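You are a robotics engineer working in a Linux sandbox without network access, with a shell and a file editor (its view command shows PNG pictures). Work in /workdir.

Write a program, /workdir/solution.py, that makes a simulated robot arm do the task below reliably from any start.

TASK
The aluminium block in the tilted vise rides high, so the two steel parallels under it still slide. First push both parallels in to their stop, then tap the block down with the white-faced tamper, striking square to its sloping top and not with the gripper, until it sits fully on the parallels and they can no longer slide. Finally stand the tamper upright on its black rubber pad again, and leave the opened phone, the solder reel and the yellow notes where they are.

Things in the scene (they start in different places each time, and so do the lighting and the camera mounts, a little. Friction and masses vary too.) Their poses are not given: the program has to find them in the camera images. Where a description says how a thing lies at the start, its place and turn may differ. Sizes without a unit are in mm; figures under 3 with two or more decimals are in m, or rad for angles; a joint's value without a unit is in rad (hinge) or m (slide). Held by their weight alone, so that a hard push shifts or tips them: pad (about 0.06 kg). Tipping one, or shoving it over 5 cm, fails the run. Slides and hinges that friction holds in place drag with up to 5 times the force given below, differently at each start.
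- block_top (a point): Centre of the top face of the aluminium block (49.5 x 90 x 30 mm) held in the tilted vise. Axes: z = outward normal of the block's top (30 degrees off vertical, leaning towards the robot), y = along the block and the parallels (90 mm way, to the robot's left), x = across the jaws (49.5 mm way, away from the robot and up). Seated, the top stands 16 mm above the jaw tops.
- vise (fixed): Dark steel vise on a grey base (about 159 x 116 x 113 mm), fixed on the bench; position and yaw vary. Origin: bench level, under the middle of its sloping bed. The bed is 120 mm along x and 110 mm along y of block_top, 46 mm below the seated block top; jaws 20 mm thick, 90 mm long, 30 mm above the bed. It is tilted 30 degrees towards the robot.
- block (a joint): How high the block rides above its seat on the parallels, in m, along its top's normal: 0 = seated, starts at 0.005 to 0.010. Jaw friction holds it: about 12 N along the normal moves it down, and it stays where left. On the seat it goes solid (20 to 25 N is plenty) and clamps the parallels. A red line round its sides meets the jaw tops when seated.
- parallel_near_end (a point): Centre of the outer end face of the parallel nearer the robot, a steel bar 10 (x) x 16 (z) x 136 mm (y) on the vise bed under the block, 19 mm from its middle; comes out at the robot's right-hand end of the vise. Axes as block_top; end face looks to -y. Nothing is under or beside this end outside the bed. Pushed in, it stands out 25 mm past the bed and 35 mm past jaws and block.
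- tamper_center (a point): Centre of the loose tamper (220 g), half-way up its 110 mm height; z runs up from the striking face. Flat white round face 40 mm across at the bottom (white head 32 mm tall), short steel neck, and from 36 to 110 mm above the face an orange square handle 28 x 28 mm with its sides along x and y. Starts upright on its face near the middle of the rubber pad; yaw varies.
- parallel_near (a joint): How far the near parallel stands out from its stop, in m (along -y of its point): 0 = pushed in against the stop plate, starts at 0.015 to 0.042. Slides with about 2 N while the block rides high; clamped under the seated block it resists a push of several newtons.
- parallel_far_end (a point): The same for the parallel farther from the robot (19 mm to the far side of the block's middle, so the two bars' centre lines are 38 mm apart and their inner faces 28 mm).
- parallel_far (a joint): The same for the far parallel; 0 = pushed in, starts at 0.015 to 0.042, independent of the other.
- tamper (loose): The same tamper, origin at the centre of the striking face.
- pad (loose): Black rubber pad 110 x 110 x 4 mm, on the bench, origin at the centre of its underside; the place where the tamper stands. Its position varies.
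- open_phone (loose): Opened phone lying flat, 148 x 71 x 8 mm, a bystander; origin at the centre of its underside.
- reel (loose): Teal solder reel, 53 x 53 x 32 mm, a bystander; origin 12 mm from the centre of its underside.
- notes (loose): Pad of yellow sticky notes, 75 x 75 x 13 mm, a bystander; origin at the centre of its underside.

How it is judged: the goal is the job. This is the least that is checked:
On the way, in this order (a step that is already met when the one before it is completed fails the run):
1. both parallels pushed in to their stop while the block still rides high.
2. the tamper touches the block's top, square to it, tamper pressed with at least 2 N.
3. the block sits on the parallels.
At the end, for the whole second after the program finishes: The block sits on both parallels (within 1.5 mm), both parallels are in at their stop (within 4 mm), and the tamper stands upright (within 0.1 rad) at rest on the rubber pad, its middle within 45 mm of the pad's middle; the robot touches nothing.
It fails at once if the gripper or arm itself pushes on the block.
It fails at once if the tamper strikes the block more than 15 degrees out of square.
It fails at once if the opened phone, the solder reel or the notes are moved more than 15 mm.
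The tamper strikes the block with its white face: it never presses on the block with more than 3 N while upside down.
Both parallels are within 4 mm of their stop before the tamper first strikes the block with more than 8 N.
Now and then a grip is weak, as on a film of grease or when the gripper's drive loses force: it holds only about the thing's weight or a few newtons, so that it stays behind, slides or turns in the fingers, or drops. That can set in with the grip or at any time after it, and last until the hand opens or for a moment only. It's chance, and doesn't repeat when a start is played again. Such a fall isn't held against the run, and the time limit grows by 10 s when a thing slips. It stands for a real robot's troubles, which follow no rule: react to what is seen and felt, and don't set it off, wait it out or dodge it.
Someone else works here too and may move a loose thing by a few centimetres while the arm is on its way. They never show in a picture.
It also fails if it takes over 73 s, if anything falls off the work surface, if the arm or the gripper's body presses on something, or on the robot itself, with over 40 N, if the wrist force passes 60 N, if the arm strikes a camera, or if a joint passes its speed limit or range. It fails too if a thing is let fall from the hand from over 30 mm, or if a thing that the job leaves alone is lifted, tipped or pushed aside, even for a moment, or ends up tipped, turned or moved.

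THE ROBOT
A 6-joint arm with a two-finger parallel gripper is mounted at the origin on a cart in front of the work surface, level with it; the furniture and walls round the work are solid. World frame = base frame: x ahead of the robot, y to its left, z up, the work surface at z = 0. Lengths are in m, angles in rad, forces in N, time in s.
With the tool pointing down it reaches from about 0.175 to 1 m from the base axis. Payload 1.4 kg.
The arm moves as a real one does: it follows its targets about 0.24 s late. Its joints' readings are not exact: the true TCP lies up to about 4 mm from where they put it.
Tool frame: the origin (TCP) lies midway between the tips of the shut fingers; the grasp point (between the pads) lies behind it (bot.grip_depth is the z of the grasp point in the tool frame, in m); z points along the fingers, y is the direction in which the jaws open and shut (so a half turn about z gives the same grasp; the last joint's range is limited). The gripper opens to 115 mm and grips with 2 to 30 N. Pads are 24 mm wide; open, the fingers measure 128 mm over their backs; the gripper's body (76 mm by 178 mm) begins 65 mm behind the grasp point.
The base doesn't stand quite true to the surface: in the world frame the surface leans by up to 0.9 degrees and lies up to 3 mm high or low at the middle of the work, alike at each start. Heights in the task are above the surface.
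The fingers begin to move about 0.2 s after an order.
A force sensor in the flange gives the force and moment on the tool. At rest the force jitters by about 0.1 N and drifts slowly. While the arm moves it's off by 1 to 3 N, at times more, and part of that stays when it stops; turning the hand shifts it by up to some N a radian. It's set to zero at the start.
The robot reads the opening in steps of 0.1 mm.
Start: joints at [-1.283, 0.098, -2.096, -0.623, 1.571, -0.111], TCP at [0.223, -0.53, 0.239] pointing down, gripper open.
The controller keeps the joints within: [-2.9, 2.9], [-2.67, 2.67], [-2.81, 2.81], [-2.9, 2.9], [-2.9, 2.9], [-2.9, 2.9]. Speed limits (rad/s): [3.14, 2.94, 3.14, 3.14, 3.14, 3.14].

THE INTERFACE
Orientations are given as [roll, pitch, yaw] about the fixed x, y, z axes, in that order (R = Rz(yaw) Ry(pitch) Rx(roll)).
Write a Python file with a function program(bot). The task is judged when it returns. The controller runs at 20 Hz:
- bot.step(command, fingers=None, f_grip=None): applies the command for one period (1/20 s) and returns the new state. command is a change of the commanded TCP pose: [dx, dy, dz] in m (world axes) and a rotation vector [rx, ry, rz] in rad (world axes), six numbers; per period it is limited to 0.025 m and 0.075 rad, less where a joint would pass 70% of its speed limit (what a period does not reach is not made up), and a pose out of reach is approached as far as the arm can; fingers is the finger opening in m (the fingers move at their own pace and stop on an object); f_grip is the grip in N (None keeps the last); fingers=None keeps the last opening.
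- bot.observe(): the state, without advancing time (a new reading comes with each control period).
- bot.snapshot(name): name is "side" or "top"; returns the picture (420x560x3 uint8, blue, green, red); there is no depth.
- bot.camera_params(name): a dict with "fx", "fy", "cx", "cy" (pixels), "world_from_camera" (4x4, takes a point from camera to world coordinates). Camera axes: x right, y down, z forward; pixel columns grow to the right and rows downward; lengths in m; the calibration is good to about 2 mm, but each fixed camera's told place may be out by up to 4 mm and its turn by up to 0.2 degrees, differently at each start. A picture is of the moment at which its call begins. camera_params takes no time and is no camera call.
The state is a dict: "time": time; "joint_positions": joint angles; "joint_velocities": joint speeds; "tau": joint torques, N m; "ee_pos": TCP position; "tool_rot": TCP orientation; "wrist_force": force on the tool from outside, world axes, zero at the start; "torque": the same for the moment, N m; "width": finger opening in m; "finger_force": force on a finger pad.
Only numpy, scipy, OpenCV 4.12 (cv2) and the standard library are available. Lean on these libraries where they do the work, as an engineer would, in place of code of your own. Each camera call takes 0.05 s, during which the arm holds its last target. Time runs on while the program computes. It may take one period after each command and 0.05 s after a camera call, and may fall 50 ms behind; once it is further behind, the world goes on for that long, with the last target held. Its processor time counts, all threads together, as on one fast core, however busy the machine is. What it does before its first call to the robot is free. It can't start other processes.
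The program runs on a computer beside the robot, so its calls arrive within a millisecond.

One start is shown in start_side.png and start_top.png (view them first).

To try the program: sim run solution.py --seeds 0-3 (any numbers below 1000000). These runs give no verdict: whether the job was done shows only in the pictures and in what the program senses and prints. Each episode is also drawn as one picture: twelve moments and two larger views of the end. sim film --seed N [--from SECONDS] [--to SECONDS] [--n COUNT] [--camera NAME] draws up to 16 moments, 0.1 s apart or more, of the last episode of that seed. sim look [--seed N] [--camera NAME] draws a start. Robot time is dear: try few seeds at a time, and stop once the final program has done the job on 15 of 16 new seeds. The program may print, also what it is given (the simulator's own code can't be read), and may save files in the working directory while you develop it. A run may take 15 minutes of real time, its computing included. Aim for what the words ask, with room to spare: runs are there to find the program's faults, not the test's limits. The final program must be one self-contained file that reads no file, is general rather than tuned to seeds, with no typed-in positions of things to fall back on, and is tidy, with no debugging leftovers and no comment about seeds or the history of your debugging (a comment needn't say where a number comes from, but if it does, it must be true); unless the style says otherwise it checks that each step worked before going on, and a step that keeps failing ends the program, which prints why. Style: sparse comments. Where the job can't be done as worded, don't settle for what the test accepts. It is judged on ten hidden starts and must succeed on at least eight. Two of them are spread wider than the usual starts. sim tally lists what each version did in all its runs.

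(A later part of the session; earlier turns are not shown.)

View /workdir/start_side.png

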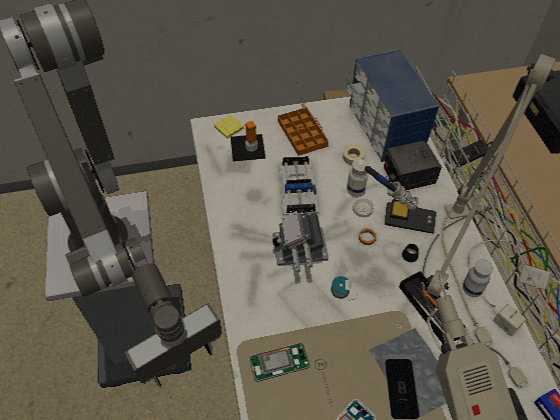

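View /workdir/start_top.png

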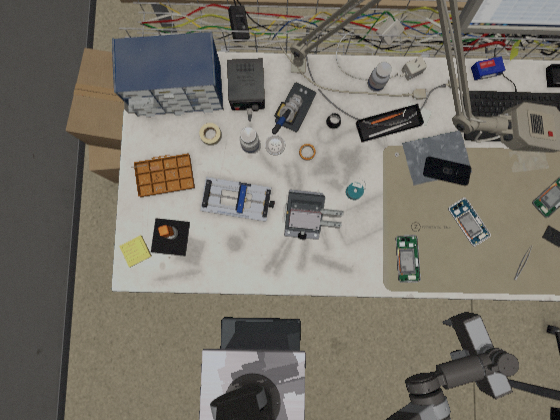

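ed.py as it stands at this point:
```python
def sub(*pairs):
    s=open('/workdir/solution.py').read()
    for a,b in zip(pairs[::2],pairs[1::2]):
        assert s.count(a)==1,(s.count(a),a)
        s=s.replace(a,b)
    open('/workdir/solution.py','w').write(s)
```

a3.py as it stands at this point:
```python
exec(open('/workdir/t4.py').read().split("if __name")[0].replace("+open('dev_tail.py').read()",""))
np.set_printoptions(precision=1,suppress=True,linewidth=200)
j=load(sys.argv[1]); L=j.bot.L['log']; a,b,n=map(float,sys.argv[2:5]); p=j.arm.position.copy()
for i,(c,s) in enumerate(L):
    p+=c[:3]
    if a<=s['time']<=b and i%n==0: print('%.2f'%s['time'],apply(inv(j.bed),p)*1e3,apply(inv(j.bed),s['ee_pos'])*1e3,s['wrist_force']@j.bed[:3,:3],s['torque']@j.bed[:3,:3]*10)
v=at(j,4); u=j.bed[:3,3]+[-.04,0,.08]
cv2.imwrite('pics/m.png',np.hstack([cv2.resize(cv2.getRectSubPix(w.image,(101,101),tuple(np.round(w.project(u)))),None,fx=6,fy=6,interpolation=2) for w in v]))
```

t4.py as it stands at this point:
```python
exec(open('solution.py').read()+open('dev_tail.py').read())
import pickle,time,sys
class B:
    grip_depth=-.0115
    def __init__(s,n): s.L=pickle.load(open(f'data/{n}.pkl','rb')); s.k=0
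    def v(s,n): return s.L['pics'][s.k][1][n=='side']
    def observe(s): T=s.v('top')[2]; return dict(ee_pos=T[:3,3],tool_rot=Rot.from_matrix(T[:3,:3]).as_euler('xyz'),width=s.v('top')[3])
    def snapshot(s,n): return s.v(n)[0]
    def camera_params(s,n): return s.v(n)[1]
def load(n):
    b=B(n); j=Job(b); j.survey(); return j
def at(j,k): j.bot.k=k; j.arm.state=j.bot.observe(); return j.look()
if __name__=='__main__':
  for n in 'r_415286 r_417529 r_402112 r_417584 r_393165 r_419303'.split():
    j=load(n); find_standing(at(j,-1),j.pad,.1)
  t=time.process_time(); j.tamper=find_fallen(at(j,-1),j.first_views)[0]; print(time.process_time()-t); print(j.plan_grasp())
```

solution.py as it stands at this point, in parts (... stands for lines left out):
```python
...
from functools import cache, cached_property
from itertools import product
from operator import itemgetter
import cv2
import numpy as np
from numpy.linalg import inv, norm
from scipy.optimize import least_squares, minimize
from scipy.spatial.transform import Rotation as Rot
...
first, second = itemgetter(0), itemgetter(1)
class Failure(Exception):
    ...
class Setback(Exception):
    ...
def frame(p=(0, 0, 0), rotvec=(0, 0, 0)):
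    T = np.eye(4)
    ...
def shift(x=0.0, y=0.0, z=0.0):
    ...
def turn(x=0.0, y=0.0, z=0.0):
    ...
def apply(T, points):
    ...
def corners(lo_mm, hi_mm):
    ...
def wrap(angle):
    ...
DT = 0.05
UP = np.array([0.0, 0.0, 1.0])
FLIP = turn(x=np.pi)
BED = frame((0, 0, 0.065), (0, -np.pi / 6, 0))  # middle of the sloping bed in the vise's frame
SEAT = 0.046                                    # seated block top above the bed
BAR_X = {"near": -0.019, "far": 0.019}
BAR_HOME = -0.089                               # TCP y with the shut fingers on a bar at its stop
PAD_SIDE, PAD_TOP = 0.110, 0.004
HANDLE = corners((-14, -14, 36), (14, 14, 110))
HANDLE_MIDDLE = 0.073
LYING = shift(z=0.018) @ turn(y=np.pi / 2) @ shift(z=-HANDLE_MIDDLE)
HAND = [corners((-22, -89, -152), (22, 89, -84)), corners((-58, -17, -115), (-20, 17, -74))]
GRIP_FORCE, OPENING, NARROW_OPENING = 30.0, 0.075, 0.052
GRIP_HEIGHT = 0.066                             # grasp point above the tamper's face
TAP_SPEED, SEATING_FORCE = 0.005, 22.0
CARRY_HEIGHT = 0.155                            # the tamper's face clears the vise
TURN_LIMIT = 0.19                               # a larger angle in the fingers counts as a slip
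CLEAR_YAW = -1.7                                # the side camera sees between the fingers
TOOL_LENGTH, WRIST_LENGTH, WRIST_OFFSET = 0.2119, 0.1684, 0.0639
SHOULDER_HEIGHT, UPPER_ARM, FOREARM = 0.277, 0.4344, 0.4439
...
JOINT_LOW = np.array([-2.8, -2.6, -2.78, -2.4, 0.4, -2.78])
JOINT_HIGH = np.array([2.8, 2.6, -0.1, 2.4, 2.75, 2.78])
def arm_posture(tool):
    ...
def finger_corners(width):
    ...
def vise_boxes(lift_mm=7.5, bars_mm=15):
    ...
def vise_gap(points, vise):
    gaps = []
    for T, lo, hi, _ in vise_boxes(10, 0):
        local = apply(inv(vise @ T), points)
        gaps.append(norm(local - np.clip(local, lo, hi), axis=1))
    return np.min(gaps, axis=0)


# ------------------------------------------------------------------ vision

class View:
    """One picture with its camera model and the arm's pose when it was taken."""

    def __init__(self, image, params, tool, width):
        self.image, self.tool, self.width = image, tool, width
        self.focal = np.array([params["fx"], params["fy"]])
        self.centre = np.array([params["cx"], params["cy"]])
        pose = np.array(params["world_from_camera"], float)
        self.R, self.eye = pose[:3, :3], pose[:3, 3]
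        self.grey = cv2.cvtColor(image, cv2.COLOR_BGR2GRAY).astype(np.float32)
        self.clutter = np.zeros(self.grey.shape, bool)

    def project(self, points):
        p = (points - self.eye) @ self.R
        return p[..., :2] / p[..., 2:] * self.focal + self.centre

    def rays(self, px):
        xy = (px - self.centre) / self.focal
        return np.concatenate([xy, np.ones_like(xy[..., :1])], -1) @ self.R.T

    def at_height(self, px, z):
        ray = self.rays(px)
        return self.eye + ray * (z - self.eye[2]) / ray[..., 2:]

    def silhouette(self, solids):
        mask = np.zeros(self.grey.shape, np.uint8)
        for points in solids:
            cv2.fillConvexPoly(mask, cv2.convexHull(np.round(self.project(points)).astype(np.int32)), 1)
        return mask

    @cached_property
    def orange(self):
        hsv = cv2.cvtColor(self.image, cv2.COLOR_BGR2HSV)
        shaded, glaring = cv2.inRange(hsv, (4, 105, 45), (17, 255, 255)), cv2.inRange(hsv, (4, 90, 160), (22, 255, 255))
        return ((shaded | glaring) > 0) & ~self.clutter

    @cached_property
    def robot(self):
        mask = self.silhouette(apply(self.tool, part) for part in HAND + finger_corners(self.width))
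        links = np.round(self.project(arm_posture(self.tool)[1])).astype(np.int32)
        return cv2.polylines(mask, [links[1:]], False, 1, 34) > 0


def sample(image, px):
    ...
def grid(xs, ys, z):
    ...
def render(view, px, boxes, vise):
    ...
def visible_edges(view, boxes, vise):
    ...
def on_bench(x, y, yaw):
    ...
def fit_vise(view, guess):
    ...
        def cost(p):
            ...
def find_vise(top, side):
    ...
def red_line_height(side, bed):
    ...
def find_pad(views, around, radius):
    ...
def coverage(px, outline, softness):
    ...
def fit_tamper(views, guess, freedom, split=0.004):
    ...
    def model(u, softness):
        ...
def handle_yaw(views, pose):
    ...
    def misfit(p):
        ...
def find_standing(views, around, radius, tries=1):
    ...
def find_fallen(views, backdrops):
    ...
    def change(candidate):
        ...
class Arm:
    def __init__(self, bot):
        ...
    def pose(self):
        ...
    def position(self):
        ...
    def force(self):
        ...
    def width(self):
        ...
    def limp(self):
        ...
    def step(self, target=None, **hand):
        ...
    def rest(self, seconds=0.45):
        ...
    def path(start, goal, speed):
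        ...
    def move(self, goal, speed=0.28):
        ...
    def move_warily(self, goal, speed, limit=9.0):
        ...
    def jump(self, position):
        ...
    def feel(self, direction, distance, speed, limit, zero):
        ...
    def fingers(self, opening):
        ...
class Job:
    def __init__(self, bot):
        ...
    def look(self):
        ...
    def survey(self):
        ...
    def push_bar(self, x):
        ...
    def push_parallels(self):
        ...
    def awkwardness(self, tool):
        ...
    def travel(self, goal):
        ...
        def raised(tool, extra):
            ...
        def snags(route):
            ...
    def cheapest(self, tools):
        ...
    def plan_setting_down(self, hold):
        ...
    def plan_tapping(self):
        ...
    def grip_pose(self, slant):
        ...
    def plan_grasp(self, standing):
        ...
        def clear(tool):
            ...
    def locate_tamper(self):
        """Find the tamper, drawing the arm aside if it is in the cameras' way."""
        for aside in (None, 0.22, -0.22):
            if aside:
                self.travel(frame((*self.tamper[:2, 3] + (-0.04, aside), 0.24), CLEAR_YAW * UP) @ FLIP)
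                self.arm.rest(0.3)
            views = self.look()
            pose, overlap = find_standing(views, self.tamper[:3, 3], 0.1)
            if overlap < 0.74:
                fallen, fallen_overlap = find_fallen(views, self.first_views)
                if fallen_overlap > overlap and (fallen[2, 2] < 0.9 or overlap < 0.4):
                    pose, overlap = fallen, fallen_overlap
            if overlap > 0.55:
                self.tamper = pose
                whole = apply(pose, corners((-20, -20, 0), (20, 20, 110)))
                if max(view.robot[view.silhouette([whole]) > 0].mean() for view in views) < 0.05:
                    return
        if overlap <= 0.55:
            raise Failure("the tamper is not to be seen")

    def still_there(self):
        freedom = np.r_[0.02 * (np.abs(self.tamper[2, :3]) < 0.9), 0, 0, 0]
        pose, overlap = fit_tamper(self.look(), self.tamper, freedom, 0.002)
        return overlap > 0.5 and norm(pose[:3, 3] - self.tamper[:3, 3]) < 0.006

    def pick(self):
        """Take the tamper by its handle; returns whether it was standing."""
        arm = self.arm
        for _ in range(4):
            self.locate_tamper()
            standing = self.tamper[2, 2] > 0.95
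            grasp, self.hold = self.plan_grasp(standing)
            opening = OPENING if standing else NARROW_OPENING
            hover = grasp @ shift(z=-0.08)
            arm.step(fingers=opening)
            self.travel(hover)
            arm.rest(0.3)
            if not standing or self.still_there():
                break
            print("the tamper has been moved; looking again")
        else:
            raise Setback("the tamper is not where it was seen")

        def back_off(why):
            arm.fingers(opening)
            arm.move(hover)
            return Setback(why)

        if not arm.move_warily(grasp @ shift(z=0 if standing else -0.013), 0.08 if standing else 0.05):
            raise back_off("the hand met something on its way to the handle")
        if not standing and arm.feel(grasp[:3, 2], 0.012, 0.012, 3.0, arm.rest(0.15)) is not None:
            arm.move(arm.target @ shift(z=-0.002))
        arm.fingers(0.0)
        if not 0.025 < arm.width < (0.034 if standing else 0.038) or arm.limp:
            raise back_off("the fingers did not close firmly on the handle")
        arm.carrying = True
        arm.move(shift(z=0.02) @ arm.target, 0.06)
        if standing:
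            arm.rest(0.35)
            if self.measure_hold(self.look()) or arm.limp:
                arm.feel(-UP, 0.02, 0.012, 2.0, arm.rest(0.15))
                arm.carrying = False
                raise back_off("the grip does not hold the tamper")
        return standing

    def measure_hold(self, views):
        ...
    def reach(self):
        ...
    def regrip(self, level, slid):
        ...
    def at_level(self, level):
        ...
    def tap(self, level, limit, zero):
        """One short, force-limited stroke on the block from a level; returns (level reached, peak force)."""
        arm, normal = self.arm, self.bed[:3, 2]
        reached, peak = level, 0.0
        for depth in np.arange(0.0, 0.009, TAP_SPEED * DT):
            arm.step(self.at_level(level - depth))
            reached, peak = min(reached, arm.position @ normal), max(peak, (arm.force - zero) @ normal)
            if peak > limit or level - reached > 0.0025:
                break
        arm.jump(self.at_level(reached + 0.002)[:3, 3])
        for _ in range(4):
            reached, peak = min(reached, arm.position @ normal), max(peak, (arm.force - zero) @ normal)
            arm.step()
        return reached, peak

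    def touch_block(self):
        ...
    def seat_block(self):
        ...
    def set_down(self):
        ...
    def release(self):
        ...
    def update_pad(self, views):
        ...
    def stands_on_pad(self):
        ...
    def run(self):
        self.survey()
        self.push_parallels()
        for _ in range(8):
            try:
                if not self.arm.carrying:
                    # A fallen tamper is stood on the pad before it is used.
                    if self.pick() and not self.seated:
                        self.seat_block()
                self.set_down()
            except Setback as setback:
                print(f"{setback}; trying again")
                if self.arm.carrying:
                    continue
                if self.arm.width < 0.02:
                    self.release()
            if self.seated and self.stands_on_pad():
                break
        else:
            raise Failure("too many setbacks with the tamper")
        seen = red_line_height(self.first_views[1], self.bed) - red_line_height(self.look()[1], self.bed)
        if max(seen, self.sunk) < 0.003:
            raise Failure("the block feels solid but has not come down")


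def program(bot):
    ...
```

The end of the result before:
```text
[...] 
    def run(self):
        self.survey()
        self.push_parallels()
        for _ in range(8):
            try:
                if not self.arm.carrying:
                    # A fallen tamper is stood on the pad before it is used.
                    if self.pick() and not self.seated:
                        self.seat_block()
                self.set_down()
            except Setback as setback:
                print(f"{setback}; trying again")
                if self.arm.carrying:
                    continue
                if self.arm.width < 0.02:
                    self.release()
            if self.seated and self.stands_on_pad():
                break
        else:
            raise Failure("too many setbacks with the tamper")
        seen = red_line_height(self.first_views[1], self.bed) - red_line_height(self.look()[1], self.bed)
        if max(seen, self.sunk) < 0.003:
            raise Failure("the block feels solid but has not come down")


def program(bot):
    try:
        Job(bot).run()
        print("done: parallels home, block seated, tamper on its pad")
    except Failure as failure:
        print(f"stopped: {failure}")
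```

```bash
cd /workdir; sim run solution.py --seeds 1000-1007 | sed 's/(forces smoothed.*limit)//' | grep -v printed
```

```text
seed 1000: ran (35.08 s, 0.82 s of it while the program computed)
  peaks : {'wrist_N': 24.83, 'joint_speed': 0.56}
    done: parallels home, block seated, tamper on its pad
seed 1001: ran (36.88 s, 0.78 s of it while the program computed)
  peaks : {'wrist_N': 33.9, 'joint_speed': 0.64}
    done: parallels home, block seated, tamper on its pad
seed 1002: ran (35.35 s, 0.75 s of it while the program computed)
  peaks : {'wrist_N': 27.06, 'joint_speed': 0.57}
    done: parallels home, block seated, tamper on its pad
seed 1003: ran (42.97 s, 0.77 s of it while the program computed)
  peaks : {'wrist_N': 29.46, 'joint_speed': 0.64}
    the grip is weak; taking the handle afresh
    done: parallels home, block seated, tamper on its pad
seed 1004: ran (37.53 s, 0.73 s of it while the program computed)
  peaks : {'wrist_N': 25.69, 'joint_speed': 0.67}
    done: parallels home, block seated, tamper on its pad
seed 1005: ran (36.51 s, 0.71 s of it while the program computed)
  peaks : {'wrist_N': 30.49, 'joint_speed': 0.57}
    done: parallels home, block seated, tamper on its pad
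seed 1006: ran (34.37 s, 0.82 s of it while the program computed)
  peaks : {'wrist_N': 27.89, 'joint_speed': 0.6}
    done: parallels home, block seated, tamper on its pad
seed 1007: ran (36.47 s, 0.72 s of it while the program computed)
  peaks : {'wrist_N': 25.28, 'joint_speed': 0.68}
    done: parallels home, block seated, tamper on its pad
seed 1000 drawn, picture: /workdir/pics/film_51_1000.png
seed 1001 drawn, picture: /workdir/pics/film_51_1001.png
seed 1002 drawn, picture: /workdir/pics/film_51_1002.png
seed 1003 drawn, picture: /workdir/pics/film_51_1003.png
seed 1004 drawn, picture: /workdir/pics/film_51_1004.png
seed 1005 drawn, picture: /workdir/pics/film_51_1005.png
seed 1006 drawn, picture: /workdir/pics/film_51_1006.png
seed 1007 drawn, picture: /workdir/pics/film_51_1007.png
8 run
```

```bash
cd /workdir; sim run solution.py --seeds 1008-1015 | sed 's/(forces smoothed.*limit)//' | grep -v 'printed\|drawn'; sim tally; python3 - <<'E'
import cv2,glob,numpy as np
ims=[]
for s in range(1000,1016):
    im=cv2.imread(glob.glob(f'pics/film_*_{s}.png')[0])[790:1060,760:1010]; im=cv2.resize(im,None,fx=1.8,fy=1.8,interpolation=2); cv2.putText(im,str(s),(5,25),0,.8,(0,0,255),2); ims.append(im)
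cv2.imwrite('pics/m.png',np.vstack([np.hstack(ims[i:i+4]) for i in range(0,16,4)]))
E
```

View /workdir/pics/m.png

```text
seed 1008: ran (37.15 s, 0.7 s of it while the program computed)
  peaks : {'wrist_N': 29.28, 'joint_speed': 0.62}
    done: parallels home, block seated, tamper on its pad
seed 1009: ran (34.75 s, 0.7 s of it while the program computed)
  peaks : {'wrist_N': 26.42, 'joint_speed': 0.61}
    done: parallels home, block seated, tamper on its pad
seed 1010: stopped at 73.00 s: out of time (73.0 s, 6.85 s of it while the program computed)
  peaks : {'wrist_N': 29.13, 'joint_speed': 0.6}
    the tamper has been moved; looking again
    the tamper has been moved; looking again
    the tamper has been moved; looking again
    the tamper has been moved; looking again
    the tamper is not where it was seen; trying again
    the tamper has been moved; looking again
    the tamper has been moved; looking again
    the tamper has been moved; looking again
    the tamper has been moved; looking again
    the tamper is not where it was seen; trying again
    the tamper has been moved; looking again
    the tamper has been moved; looking again
    the tamper has been moved; looking again
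    the tamper has been moved; looking again
    the tamper is not where it was seen; trying again
    the tamper has been moved; looking again
    the tamper has been moved; looking again
    the tamper has been moved; looking again
    the tamper has been moved; looking again
    the tamper is not where it was seen; trying again
    the tamper has been moved; looking again
seed 1011: ran (34.22 s, 0.72 s of it while the program computed)
  peaks : {'wrist_N': 25.39, 'joint_speed': 0.66}
    done: parallels home, block seated, tamper on its pad
seed 1012: ran (48.07 s, 0.97 s of it while the program computed)
  peaks : {'wrist_N': 27.82, 'joint_speed': 0.61}
    the grip does not hold the tamper; trying again
    done: parallels home, block seated, tamper on its pad
seed 1013: ran (37.41 s, 0.71 s of it while the program computed)
  peaks : {'wrist_N': 26.87, 'joint_speed': 0.55}
    done: parallels home, block seated, tamper on its pad
seed 1014: ran (34.48 s, 0.72 s of it while the program computed)
  peaks : {'wrist_N': 29.74, 'joint_speed': 0.49}
    done: parallels home, block seated, tamper on its pad
seed 1015: ran (33.63 s, 0.63 s of it while the program computed)
  peaks : {'wrist_N': 25.27, 'joint_speed': 0.56}
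    done: parallels home, block seated, tamper on its pad
8 run
version 1, grab.py: 6 runs, on seeds 0-5; peak wrist force 0 N, highest fall 0 mm, largest shift of a thing to be left alone 0 mm
version 2, exp.py: 3 runs, on seeds 0-2; peak wrist force 60 N, highest fall 0 mm, largest shift of a thing to be left alone 0 mm
version 3, dev.py: 6 runs, on seeds 0-5; peak wrist force 37 N, highest fall 0 mm, largest shift of a thing to be left alone 0 mm
version 4, dev.py: 10 runs, on seeds 6-15; peak wrist force 54 N, highest fall 0 mm, largest shift of a thing to be left alone 0 mm
version 5, dev.py: 4 runs, on seeds 6-7,10,15; peak wrist force 45 N, highest fall 0 mm, largest shift of a thing to be left alone 0 mm
version 6, dev.py: 4 runs, on seeds 0,3,9,13; peak wrist force 34 N, highest fall 591 mm, largest shift of a thing to be left alone 0 mm
version 7, dev.py: 4 runs, on seeds 1-2,8,12; peak wrist force 38 N, highest fall 114 mm, largest shift of a thing to be left alone 0 mm
version 8, dev.py: 3 runs, on seeds 1,7,12; peak wrist force 49 N, highest fall 114 mm, largest shift of a thing to be left alone 0 mm
version 9, dev.py: 3 runs, on seeds 4,7,10; peak wrist force 30 N, highest fall 0 mm, largest shift of a thing to be left alone 0 mm
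version 10, solution.py as it stands: 16 runs, on seeds 1000-1015; peak wrist force 34 N, highest fall 0 mm, largest shift of a thing to be left alone 0 mm
```

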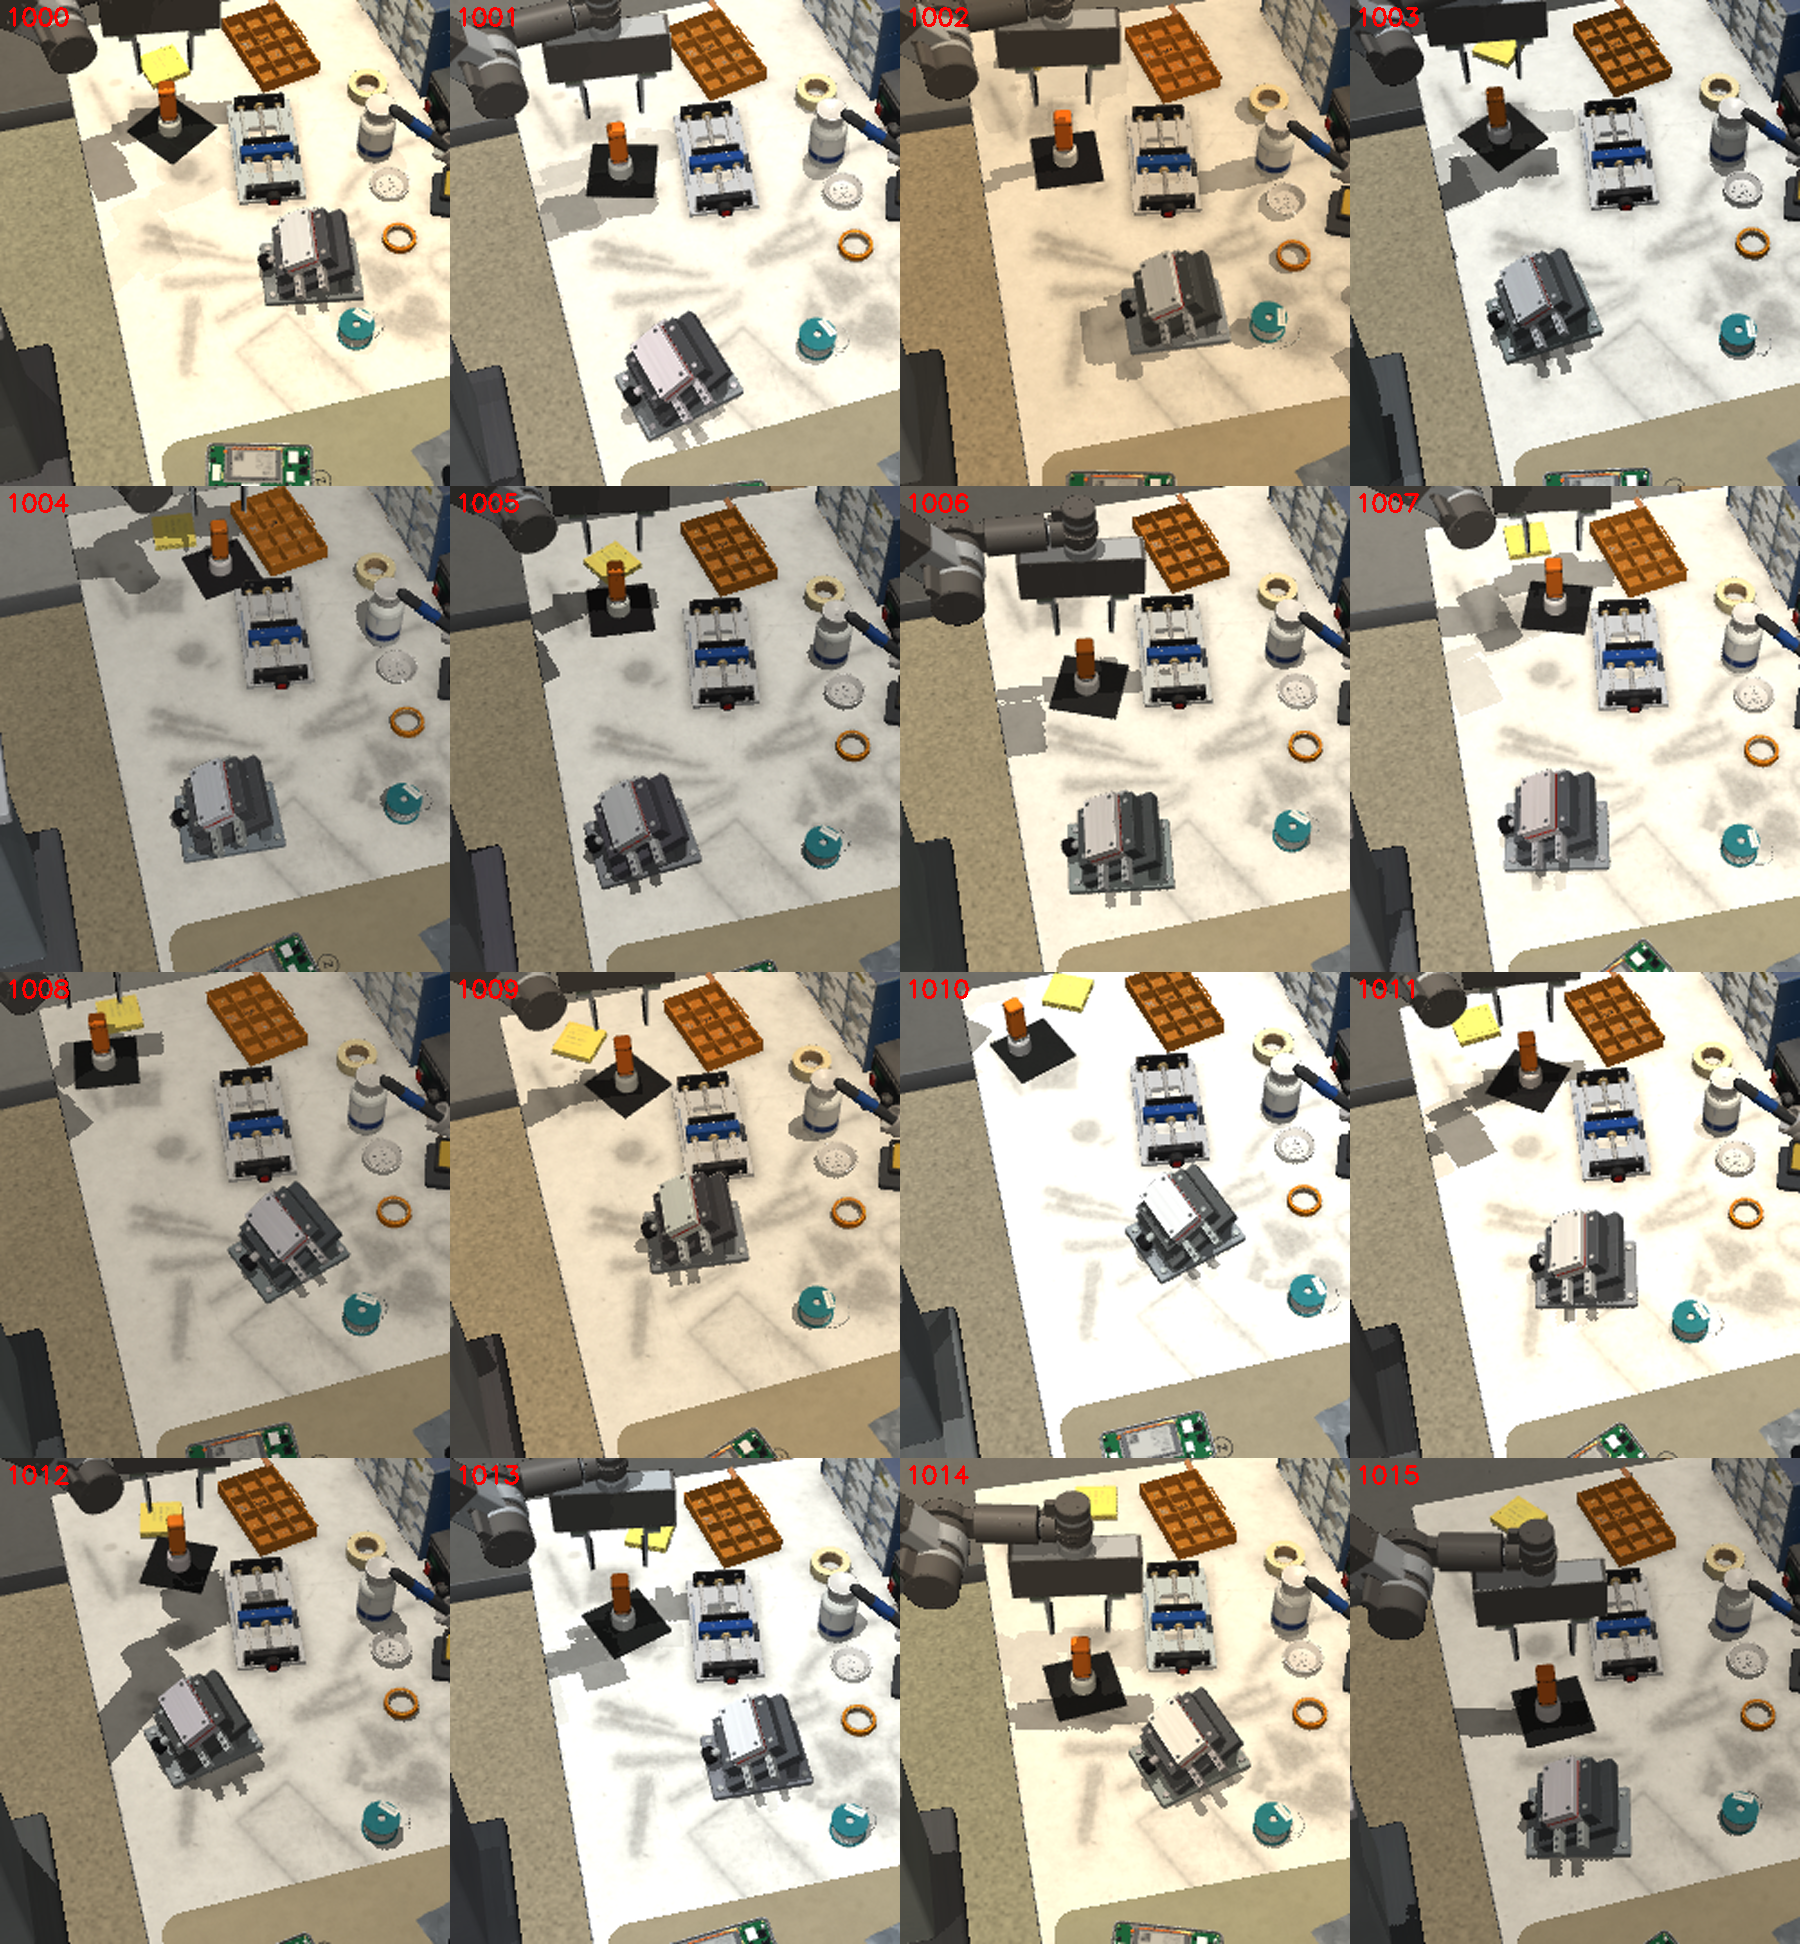

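```bash
cd /workdir; cp solution.py v10.py; sed 's/for _ in range(8):/for _ in range(1):/' solution.py | cat - dev_tail.py > dev.py; sim run dev.py --seeds 1010 | tee o.txt | head -24; python3 - <<'E'
import re
n=re.search(r'r_\d+',open('o.txt').read())[0]
exec(open('/workdir/t4.py').read().split("if __name")[0].replace("+open('dev_tail.py').read()",""))
j=load(n); rows=[]
for k in(1,2):
    r=[]
    for w in at(j,k):
        m=w.image.copy(); m[w.robot]//=2; m[w.clutter]=(255,0,0); m[w.orange]=(255,0,255)
        for im in(w.image,m): r.append(cv2.resize(cv2.getRectSubPix(im,(71,71),tuple(np.round(w.project(j.tamper[:3,3]+.07*UP)))),None,fx=6,fy=6,interpolation=0))
    rows.append(np.hstack(r))
cv2.imwrite('pics/m.png',np.vstack(rows))
E
```

View /workdir/pics/m.png

```text
seed 1010: ran (26.11 s, 2.11 s of it while the program computed)
  peaks (forces smoothed over 0.04 s; joint_speed as a share of its limit): {'wrist_N': 29.22, 'joint_speed': 0.6}
  printed:
    r_407437
      0.0 find_vise (array([ 0.5766, -0.1703,  0.2861]), array([ 0.5767, -0.1666,  0.2874]))
      0.0 find_standing [0.4033 0.2787] 0.28 0.66
      0.0 find_pad [0.4243 0.2667 0.004 ]
      6.4 push_bar -89.7
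     10.0 push_bar -89.4
     10.5 find_standing [0.4033 0.2789] 0.28 0.70
     10.5 find_fallen (array([ 0.4043,  0.3045, -0.0059]), array([-0.0129, -0.2392,  0.9709]), array([0.2395, 0.003 ])) 0.85
     13.8 fit_tamper [1.3 7.2 0. ] turn 0.00 ov 0.77
    the tamper has been moved; looking again
     13.8 find_standing [0.4026 0.285 ] -0.03 0.81
     15.5 find_standing [0.4033 0.2789] 0.28 0.66
     15.5 find_fallen (array([ 0.4052,  0.3102, -0.0148]), array([-0.0197, -0.261 ,  0.9651]), array([0.0164, 0.2612])) 0.81
     17.4 fit_tamper [0.7 7.  0. ] turn 0.00 ov 0.78
    the tamper has been moved; looking again
     17.4 find_standing [0.4025 0.285 ] -0.04 0.81
     19.2 find_standing [0.4033 0.2789] 0.28 0.67
     19.2 find_fallen (array([ 0.4045,  0.3063, -0.01  ]), array([-0.0132, -0.2411,  0.9704]), array([0.0103, 0.2412])) 0.81
     21.1 fit_tamper [0.8 7.1 0. ] turn 0.00 ov 0.77
    the tamper has been moved; looking again
     21.1 find_standing [0.4025 0.285 ] -0.04 0.81
```

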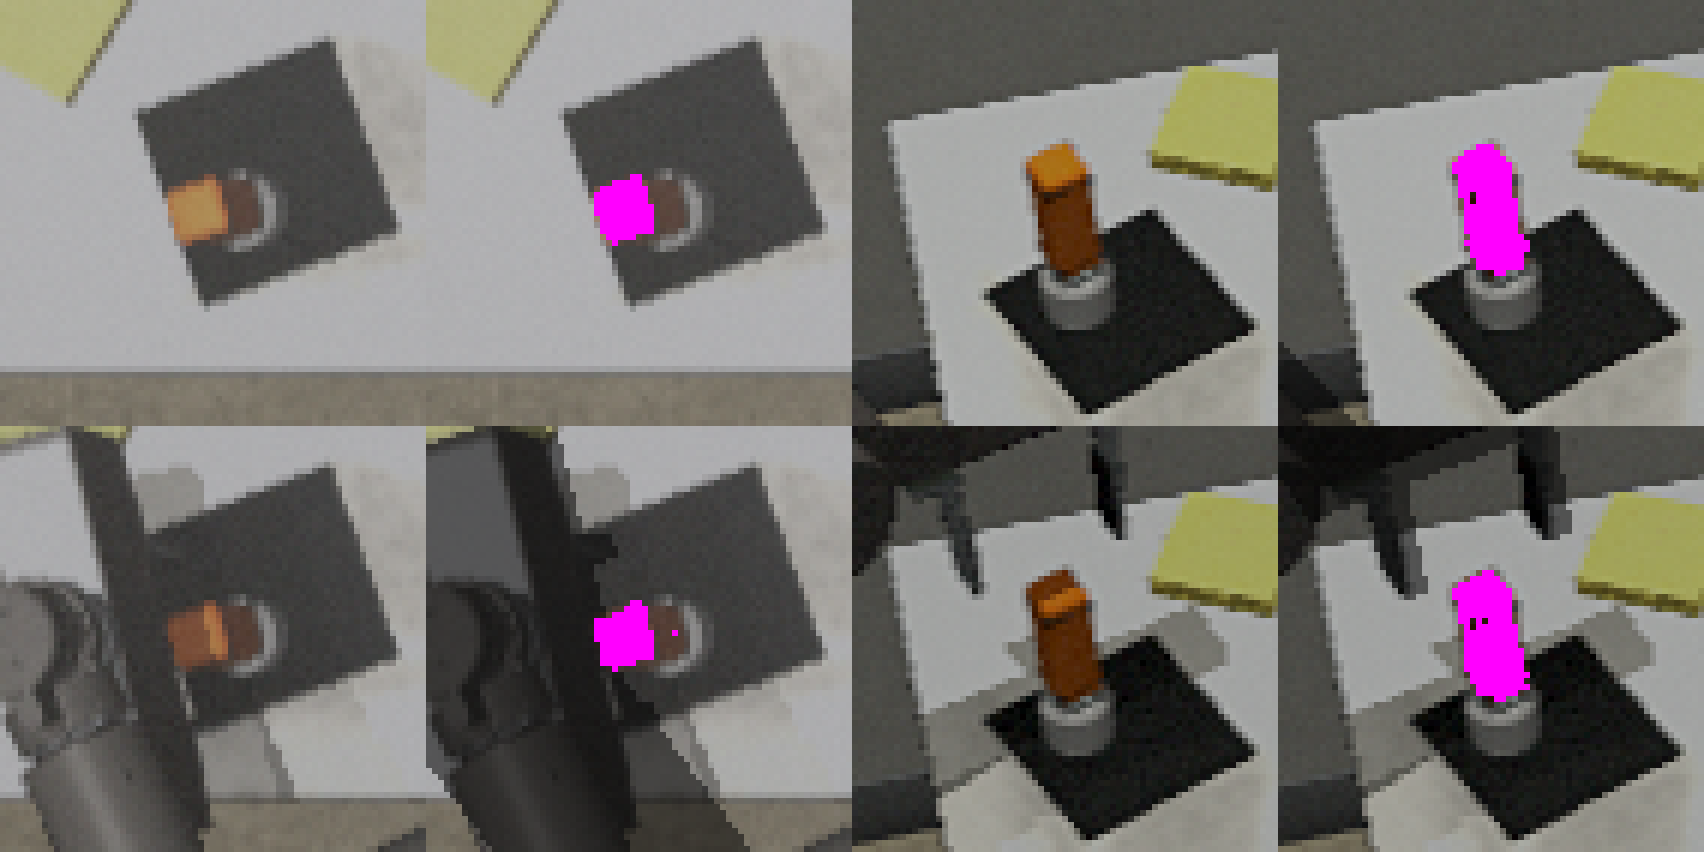

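```bash
cd /workdir; python3 - <<'E'
from ed import sub
s=open('solution.py').read()
def between(a,b): return s[s.index(a):s.index(b)]
sub(between('        shaded, glaring =','    @cached_property\n    def robot'),'''        return np.any([cv2.inRange(hsv, low, high) for low, high in ORANGE], axis=0) & ~self.clutter

''',
'class View:\n','''ORANGE = [((4, 105, 45), (17, 255, 255)),   # HSV, ordinary light
          ((4, 90, 160), (22, 255, 255)),   # overexposed
          ((2, 68, 65), (11, 255, 130))]    # shaded and washed out by glare


class View:
''',
'self.tamper[:3, 3]) < 0.006','self.tamper[:3, 3]) < 0.008',
'fallen[2, 2] < 0.9 or','fallen[2, 2] < 0.8 or',
'''        for _ in range(4):
            self.locate_tamper()
''','''        for attempt in range(4):
            before = self.tamper[:3, 3]
            self.locate_tamper()
            confirmed = attempt > 0 and norm(self.tamper[:3, 3] - before) < 0.003
''',
'if not standing or self.still_there():','if confirmed or not standing or self.still_there():',
'the tamper has been moved; looking','the tamper seems to have moved; looking',
'raise Setback("the tamper is not where it was seen")','raise Failure("the tamper does not stay where it is seen")',
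'''        for _ in range(8):
''','''        setbacks = []
        for _ in range(6):
''',
'''                print(f"{setback}; trying again")
''','''                setbacks.append(str(setback))
                if setbacks.count(str(setback)) == 3:
                    raise Failure(f"{setback}, three times over") from setback
                print(f"{setback}; trying again")
''')
E
cat > t7.py <<'E'
import glob,os,sys
exec(open('t4.py').read().split("if __name")[0].replace("+open('dev_tail.py').read()","").replace("solution.py",sys.argv[1]))
np.set_printoptions(precision=1,suppress=True)
for f in sorted(glob.glob('data/r_*')):
    n=os.path.basename(f)[:-4]; j=load(n); p,o=find_standing(at(j,1),j.pad,.1); j.tamper=p; out='%s %s %.2f %.2f'%(n,p[:2,3]*1e3,np.arctan2(p[1,0],p[0,0])%1.571,o)
    at(j,2); out+=' %d'%j.still_there()
    for k in(3,4):
        v=at(j,k); g=j.arm.pose@inv(j.grip_pose(j.slant)); p,o=fit_tamper(v,g,(.004,.004,.03,0,.3,0),.002); c=inv(g)@p
        out+=' |%5.1f %5.2f %.2f'%((apply(c,HANDLE_MIDDLE*UP)[2]-HANDLE_MIDDLE)*1e3,c[0,2],o)
    print(out,'| end %.2f'%find_standing(at(j,-1),j.pad,.07)[1])
E
python3 t7.py v10.py > a.txt; python3 t7.py solution.py > b.txt; paste -d'\n' a.txt b.txt
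```

```text
r_389491 [484.3 272.4] 1.54 0.88 1 |  2.0  0.04 0.94 |  3.8  0.01 0.96 | end 0.87
r_389491 [484.3 272.4] 1.54 0.88 1 |  2.3  0.03 0.94 |  3.6  0.01 0.96 | end 0.87
r_392056 [447.3  68.1] 0.96 0.82 1 |  3.3 -0.01 0.96 |  6.0 -0.01 0.94 | end 0.89
r_392056 [446.9  68. ] 0.96 0.83 1 |  3.3 -0.01 0.96 |  6.0 -0.01 0.95 | end 0.89
r_393132 [430.5 174.5] 0.72 0.86 1 |  2.5  0.02 0.94 |  8.6  0.04 0.96 | end 0.91
r_393132 [430.4 174.3] 0.72 0.87 1 |  2.1  0.01 0.94 |  7.4  0.04 0.96 | end 0.90
r_393165 [398.3 171.2] 1.26 0.86 1 |  2.5  0.03 0.95 |  2.2 -0.09 0.97 | end 0.87
r_393165 [398.1 171.1] 1.26 0.85 1 |  2.5  0.02 0.94 |  2.0 -0.07 0.98 | end 0.88
r_395102 [415.1 115.8] 0.37 0.85 1 |  4.2 -0.02 0.95 |  5.0 -0.00 0.94 | end 0.89
r_395102 [415.1 115.8] 0.37 0.85 1 |  4.5 -0.03 0.95 |  4.6  0.01 0.95 | end 0.88
r_395501 [434.2  36.9] 0.38 0.81 1 | -1.4  0.04 0.97 |  6.7 -0.01 0.96 | end 0.87
r_395501 [434.3  36.5] 0.38 0.84 1 | -1.4  0.04 0.97 |  4.9  0.00 0.97 | end 0.88
r_398815 [496.9 148.9] 1.18 0.84 1 |  2.0  0.04 0.94 | 84.4  0.30 0.00 | end 0.88
r_398815 [496.8 149. ] 1.18 0.84 1 |  2.0  0.04 0.94 | 84.4  0.30 0.00 | end 0.88
r_401828 [448.3 117.7] 1.49 0.79 1 | -0.0  0.03 0.94 |  2.8 -0.04 0.96 | end 0.85
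r_401828 [448.2 115.5] 1.51 0.86 1 |  1.4 -0.01 0.95 |  1.6 -0.03 0.96 | end 0.89
r_402112 [518.  234.2] 0.65 0.85 1 |  2.7  0.06 0.96 |  1.5  0.11 0.95 | end 0.92
r_402112 [518.  233.9] 0.65 0.87 1 |  2.7  0.06 0.96 |  1.7  0.11 0.95 | end 0.92
r_405633 [472.3  21. ] 1.56 0.86 1 |  1.6  0.07 0.97 |  8.2  0.00 0.95 | end 0.87
r_405633 [472.4  21.9] 1.56 0.88 1 |  1.1  0.08 0.97 |  6.7  0.04 0.96 | end 0.86
r_407437 [403.3 278.9] 0.28 0.70 0 |-85.8  0.23 0.81 |  6.4  0.80 0.00 | end 0.81
r_407437 [403.4 276.5] 0.28 0.82 1 |-89.2 -0.02 0.85 |  6.4  0.80 0.00 | end 0.86
r_415286 [470.4 293.7] 0.27 0.86 1 | -1.3  0.08 0.95 | 42.4  0.06 0.00 | end 0.00
r_415286 [470.5 293.6] 0.24 0.87 1 | -1.2  0.07 0.96 | 42.4  0.06 0.00 | end 0.00
r_416900 [458.8 254.2] 1.21 0.86 1 |  0.8  0.06 0.94 | 83.3  0.29 0.00 | end 0.87
r_416900 [458.8 254.1] 1.21 0.87 1 |  0.4  0.07 0.94 | 83.3  0.29 0.00 | end 0.88
r_417529 [485.3 177.8] 1.19 0.89 1 |  0.1  0.05 0.98 | 44.9  0.56 0.56 | end 0.87
r_417529 [485.3 177.8] 1.19 0.89 1 |  0.1  0.05 0.98 | 44.9  0.56 0.56 | end 0.87
r_417584 [508.9 186.9] 1.41 0.84 1 |-20.0  0.12 0.96 |-45.5  0.12 0.95 | end 0.85
r_417584 [508.9 186.9] 1.41 0.85 1 |-19.9  0.12 0.96 |-45.6  0.11 0.95 | end 0.86
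r_419303 [492.2  24. ] 1.42 0.87 1 |  4.2  0.00 0.95 |  8.3 -0.03 0.89 | end 0.82
r_419303 [492.2  23.8] 1.42 0.87 1 |  4.2  0.00 0.95 |  7.7 -0.01 0.90 | end 0.87
r_419343 [499.8 106.1] 1.31 0.86 1 |  1.4  0.04 0.96 |  3.9  0.12 0.95 | end 0.86
r_419343 [499.8 106.1] 1.31 0.87 1 |  1.4  0.04 0.96 |  3.7  0.11 0.94 | end 0.87
```

```bash
cd /workdir; sim run solution.py --seeds 1010,2000-2007 | sed 's/(forces smoothed.*limit)//' | grep -v 'printed\|drawn'
```

```text
seed 1010: ran (36.99 s, 0.69 s of it while the program computed)
  peaks : {'wrist_N': 29.23, 'joint_speed': 0.6}
    done: parallels home, block seated, tamper on its pad
seed 2000: ran (35.46 s, 0.66 s of it while the program computed)
  peaks : {'wrist_N': 28.82, 'joint_speed': 0.56}
    done: parallels home, block seated, tamper on its pad
seed 2001: ran (34.58 s, 0.78 s of it while the program computed)
  peaks : {'wrist_N': 30.67, 'joint_speed': 0.53}
    done: parallels home, block seated, tamper on its pad
seed 2002: ran (34.73 s, 0.68 s of it while the program computed)
  peaks : {'wrist_N': 25.8, 'joint_speed': 0.57}
    done: parallels home, block seated, tamper on its pad
seed 2003: ran (35.88 s, 0.68 s of it while the program computed)
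  peaks : {'wrist_N': 31.36, 'joint_speed': 0.59}
    done: parallels home, block seated, tamper on its pad
seed 2004: ran (38.03 s, 0.72 s of it while the program computed)
  peaks : {'wrist_N': 28.65, 'joint_speed': 0.65}
    done: parallels home, block seated, tamper on its pad
seed 2005: ran (36.38 s, 0.78 s of it while the program computed)
  peaks : {'wrist_N': 27.84, 'joint_speed': 0.61}
    done: parallels home, block seated, tamper on its pad
seed 2006: ran (34.39 s, 0.79 s of it while the program computed)
  peaks : {'wrist_N': 25.19, 'joint_speed': 0.6}
    done: parallels home, block seated, tamper on its pad
seed 2007: ran (37.27 s, 0.72 s of it while the program computed)
  peaks : {'wrist_N': 32.21, 'joint_speed': 0.55}
    done: parallels home, block seated, tamper on its pad
9 run
```

```bash
cd /workdir; sim run solution.py --seeds 2008-2015 | sed 's/(forces smoothed.*limit)//' | grep -v 'printed\|drawn'; sim tally | tail -1; grep -n '#' solution.py; python3 - <<'E'
import cv2,glob,numpy as np
ims=[]
for s in range(2000,2016):
    im=cv2.imread(glob.glob(f'pics/film_*_{s}.png')[0])[790:1060,760:1010]; im=cv2.resize(im,None,fx=1.6,fy=1.6,interpolation=2); cv2.putText(im,str(s),(5,25),0,.8,(0,0,255),2); ims.append(im)
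cv2.imwrite('pics/m.png',np.vstack([np.hstack(ims[i:i+4]) for i in range(0,16,4)]))
E
```

View /workdir/pics/m.png

```text
seed 2008: ran (36.93 s, 0.73 s of it while the program computed)
  peaks : {'wrist_N': 24.05, 'joint_speed': 0.68}
    done: parallels home, block seated, tamper on its pad
seed 2009: ran (36.81 s, 0.76 s of it while the program computed)
  peaks : {'wrist_N': 27.73, 'joint_speed': 0.61}
    done: parallels home, block seated, tamper on its pad
seed 2010: ran (34.44 s, 0.74 s of it while the program computed)
  peaks : {'wrist_N': 30.43, 'joint_speed': 0.52}
    done: parallels home, block seated, tamper on its pad
seed 2011: ran (35.94 s, 0.79 s of it while the program computed)
  peaks : {'wrist_N': 24.97, 'joint_speed': 0.59}
    done: parallels home, block seated, tamper on its pad
seed 2012: ran (36.53 s, 0.73 s of it while the program computed)
  peaks : {'wrist_N': 28.23, 'joint_speed': 0.66}
    done: parallels home, block seated, tamper on its pad
seed 2013: ran (37.09 s, 0.64 s of it while the program computed)
  peaks : {'wrist_N': 30.69, 'joint_speed': 0.63}
    done: parallels home, block seated, tamper on its pad
seed 2014: ran (44.48 s, 0.88 s of it while the program computed)
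  peaks : {'wrist_N': 25.45, 'joint_speed': 0.64}
    the grip does not hold the tamper; trying again
    done: parallels home, block seated, tamper on its pad
seed 2015: ran (36.45 s, 0.75 s of it while the program computed)
  peaks : {'wrist_N': 31.91, 'joint_speed': 0.6}
    done: parallels home, block seated, tamper on its pad
8 run
version 12, solution.py as it stands: 17 runs, on seeds 1010,2000-2015; peak wrist force 32 N, highest fall 0 mm, largest shift of a thing to be left alone 0 mm
24:# ---------------------------------------------------------------- geometry
56:BED = frame((0, 0, 0.065), (0, -np.pi / 6, 0))  # middle of the sloping bed in the vise's frame
57:SEAT = 0.046                                    # seated block top above the bed
59:BAR_HOME = -0.089                               # TCP y with the shut fingers on a bar at its stop
68:GRIP_HEIGHT = 0.066                             # grasp point above the tamper's face
70:CARRY_HEIGHT = 0.155                            # the tamper's face clears the vise
71:TURN_LIMIT = 0.19                               # a larger angle in the fingers counts as a slip
72:CLEAR_YAW = -1.7                                # the side camera sees between the fingers
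76:# Narrower than the controller's ranges, so that the wrist does not fold on to the arm.
123:# ------------------------------------------------------------------ vision
125:ORANGE = [((4, 105, 45), (17, 255, 255)),   # HSV, ordinary light
126:          ((4, 90, 160), (22, 255, 255)),   # overexposed
127:          ((2, 68, 65), (11, 255, 130))]    # shaded and washed out by glare
406:    # The handle's ends look alike; the head is at the end where the pictures have changed.
418:# ------------------------------------------------------------------ motion
462:        # What the controller cut from a command is lost, so a standing arm says where the target is.
529:# --------------------------------------------------------------------- job
537:        self.hold = None  # the tamper's pose in the tool frame
552:        # Share the cameras' disagreement about the vise between them.
591:                # Both rest on one stop plate, so their ends must be level.
764:            # No finger lies downhill of the handle, so the hand cannot open here.
827:                limit, solid_taps = 36.0, 0  # it has hardly moved, so it may only be sticking
831:            # Travel without resistance, or on past the seat, is the handle sliding in the fingers.
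884:                    # A fallen tamper is stood on the pad before it is used.
```

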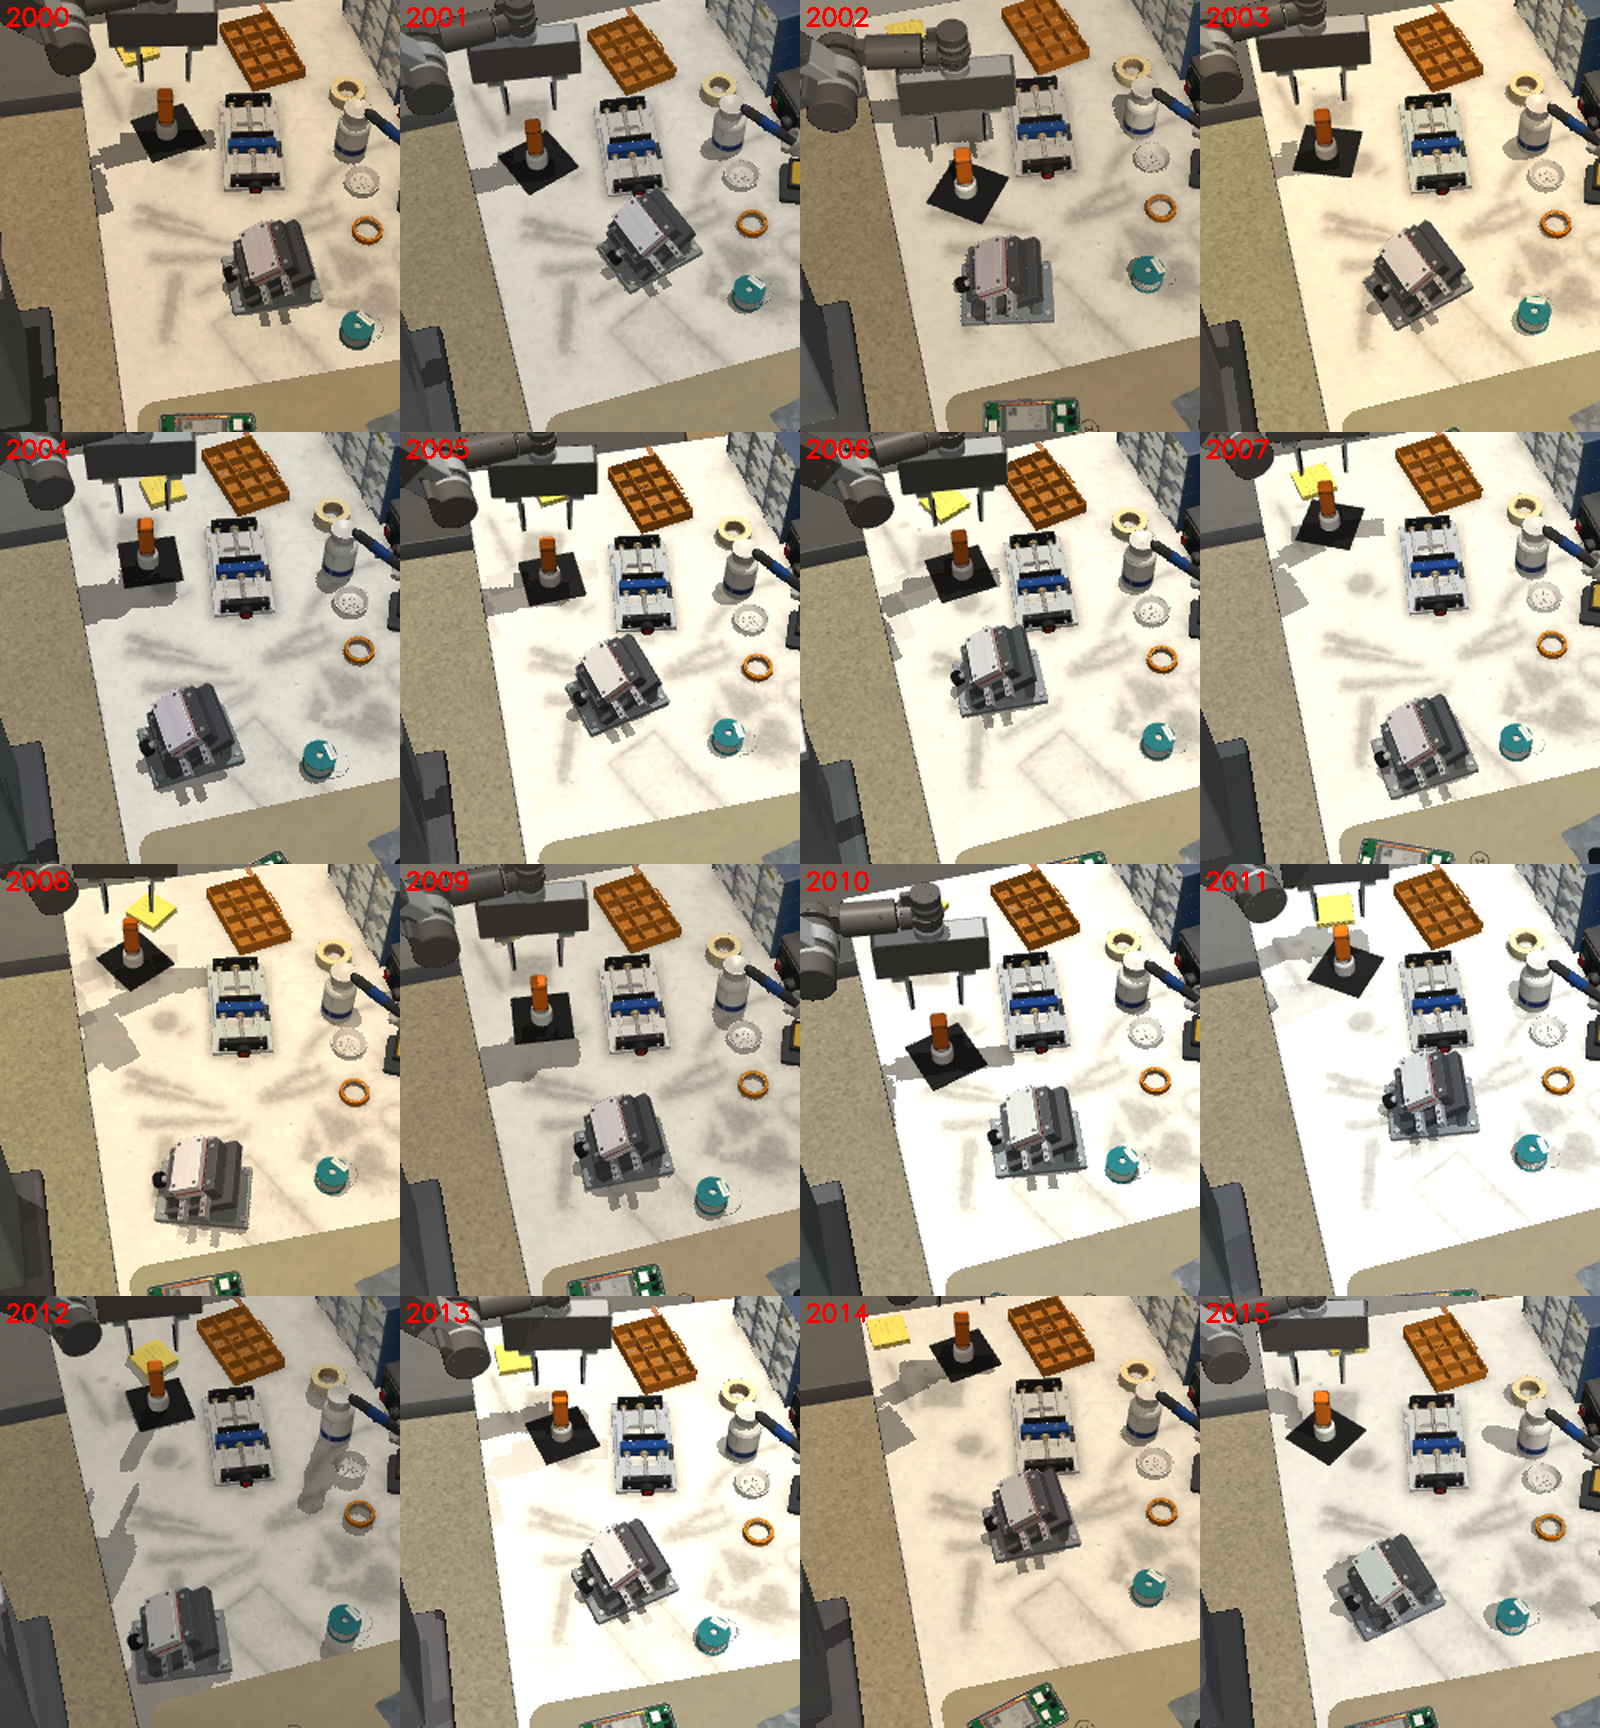

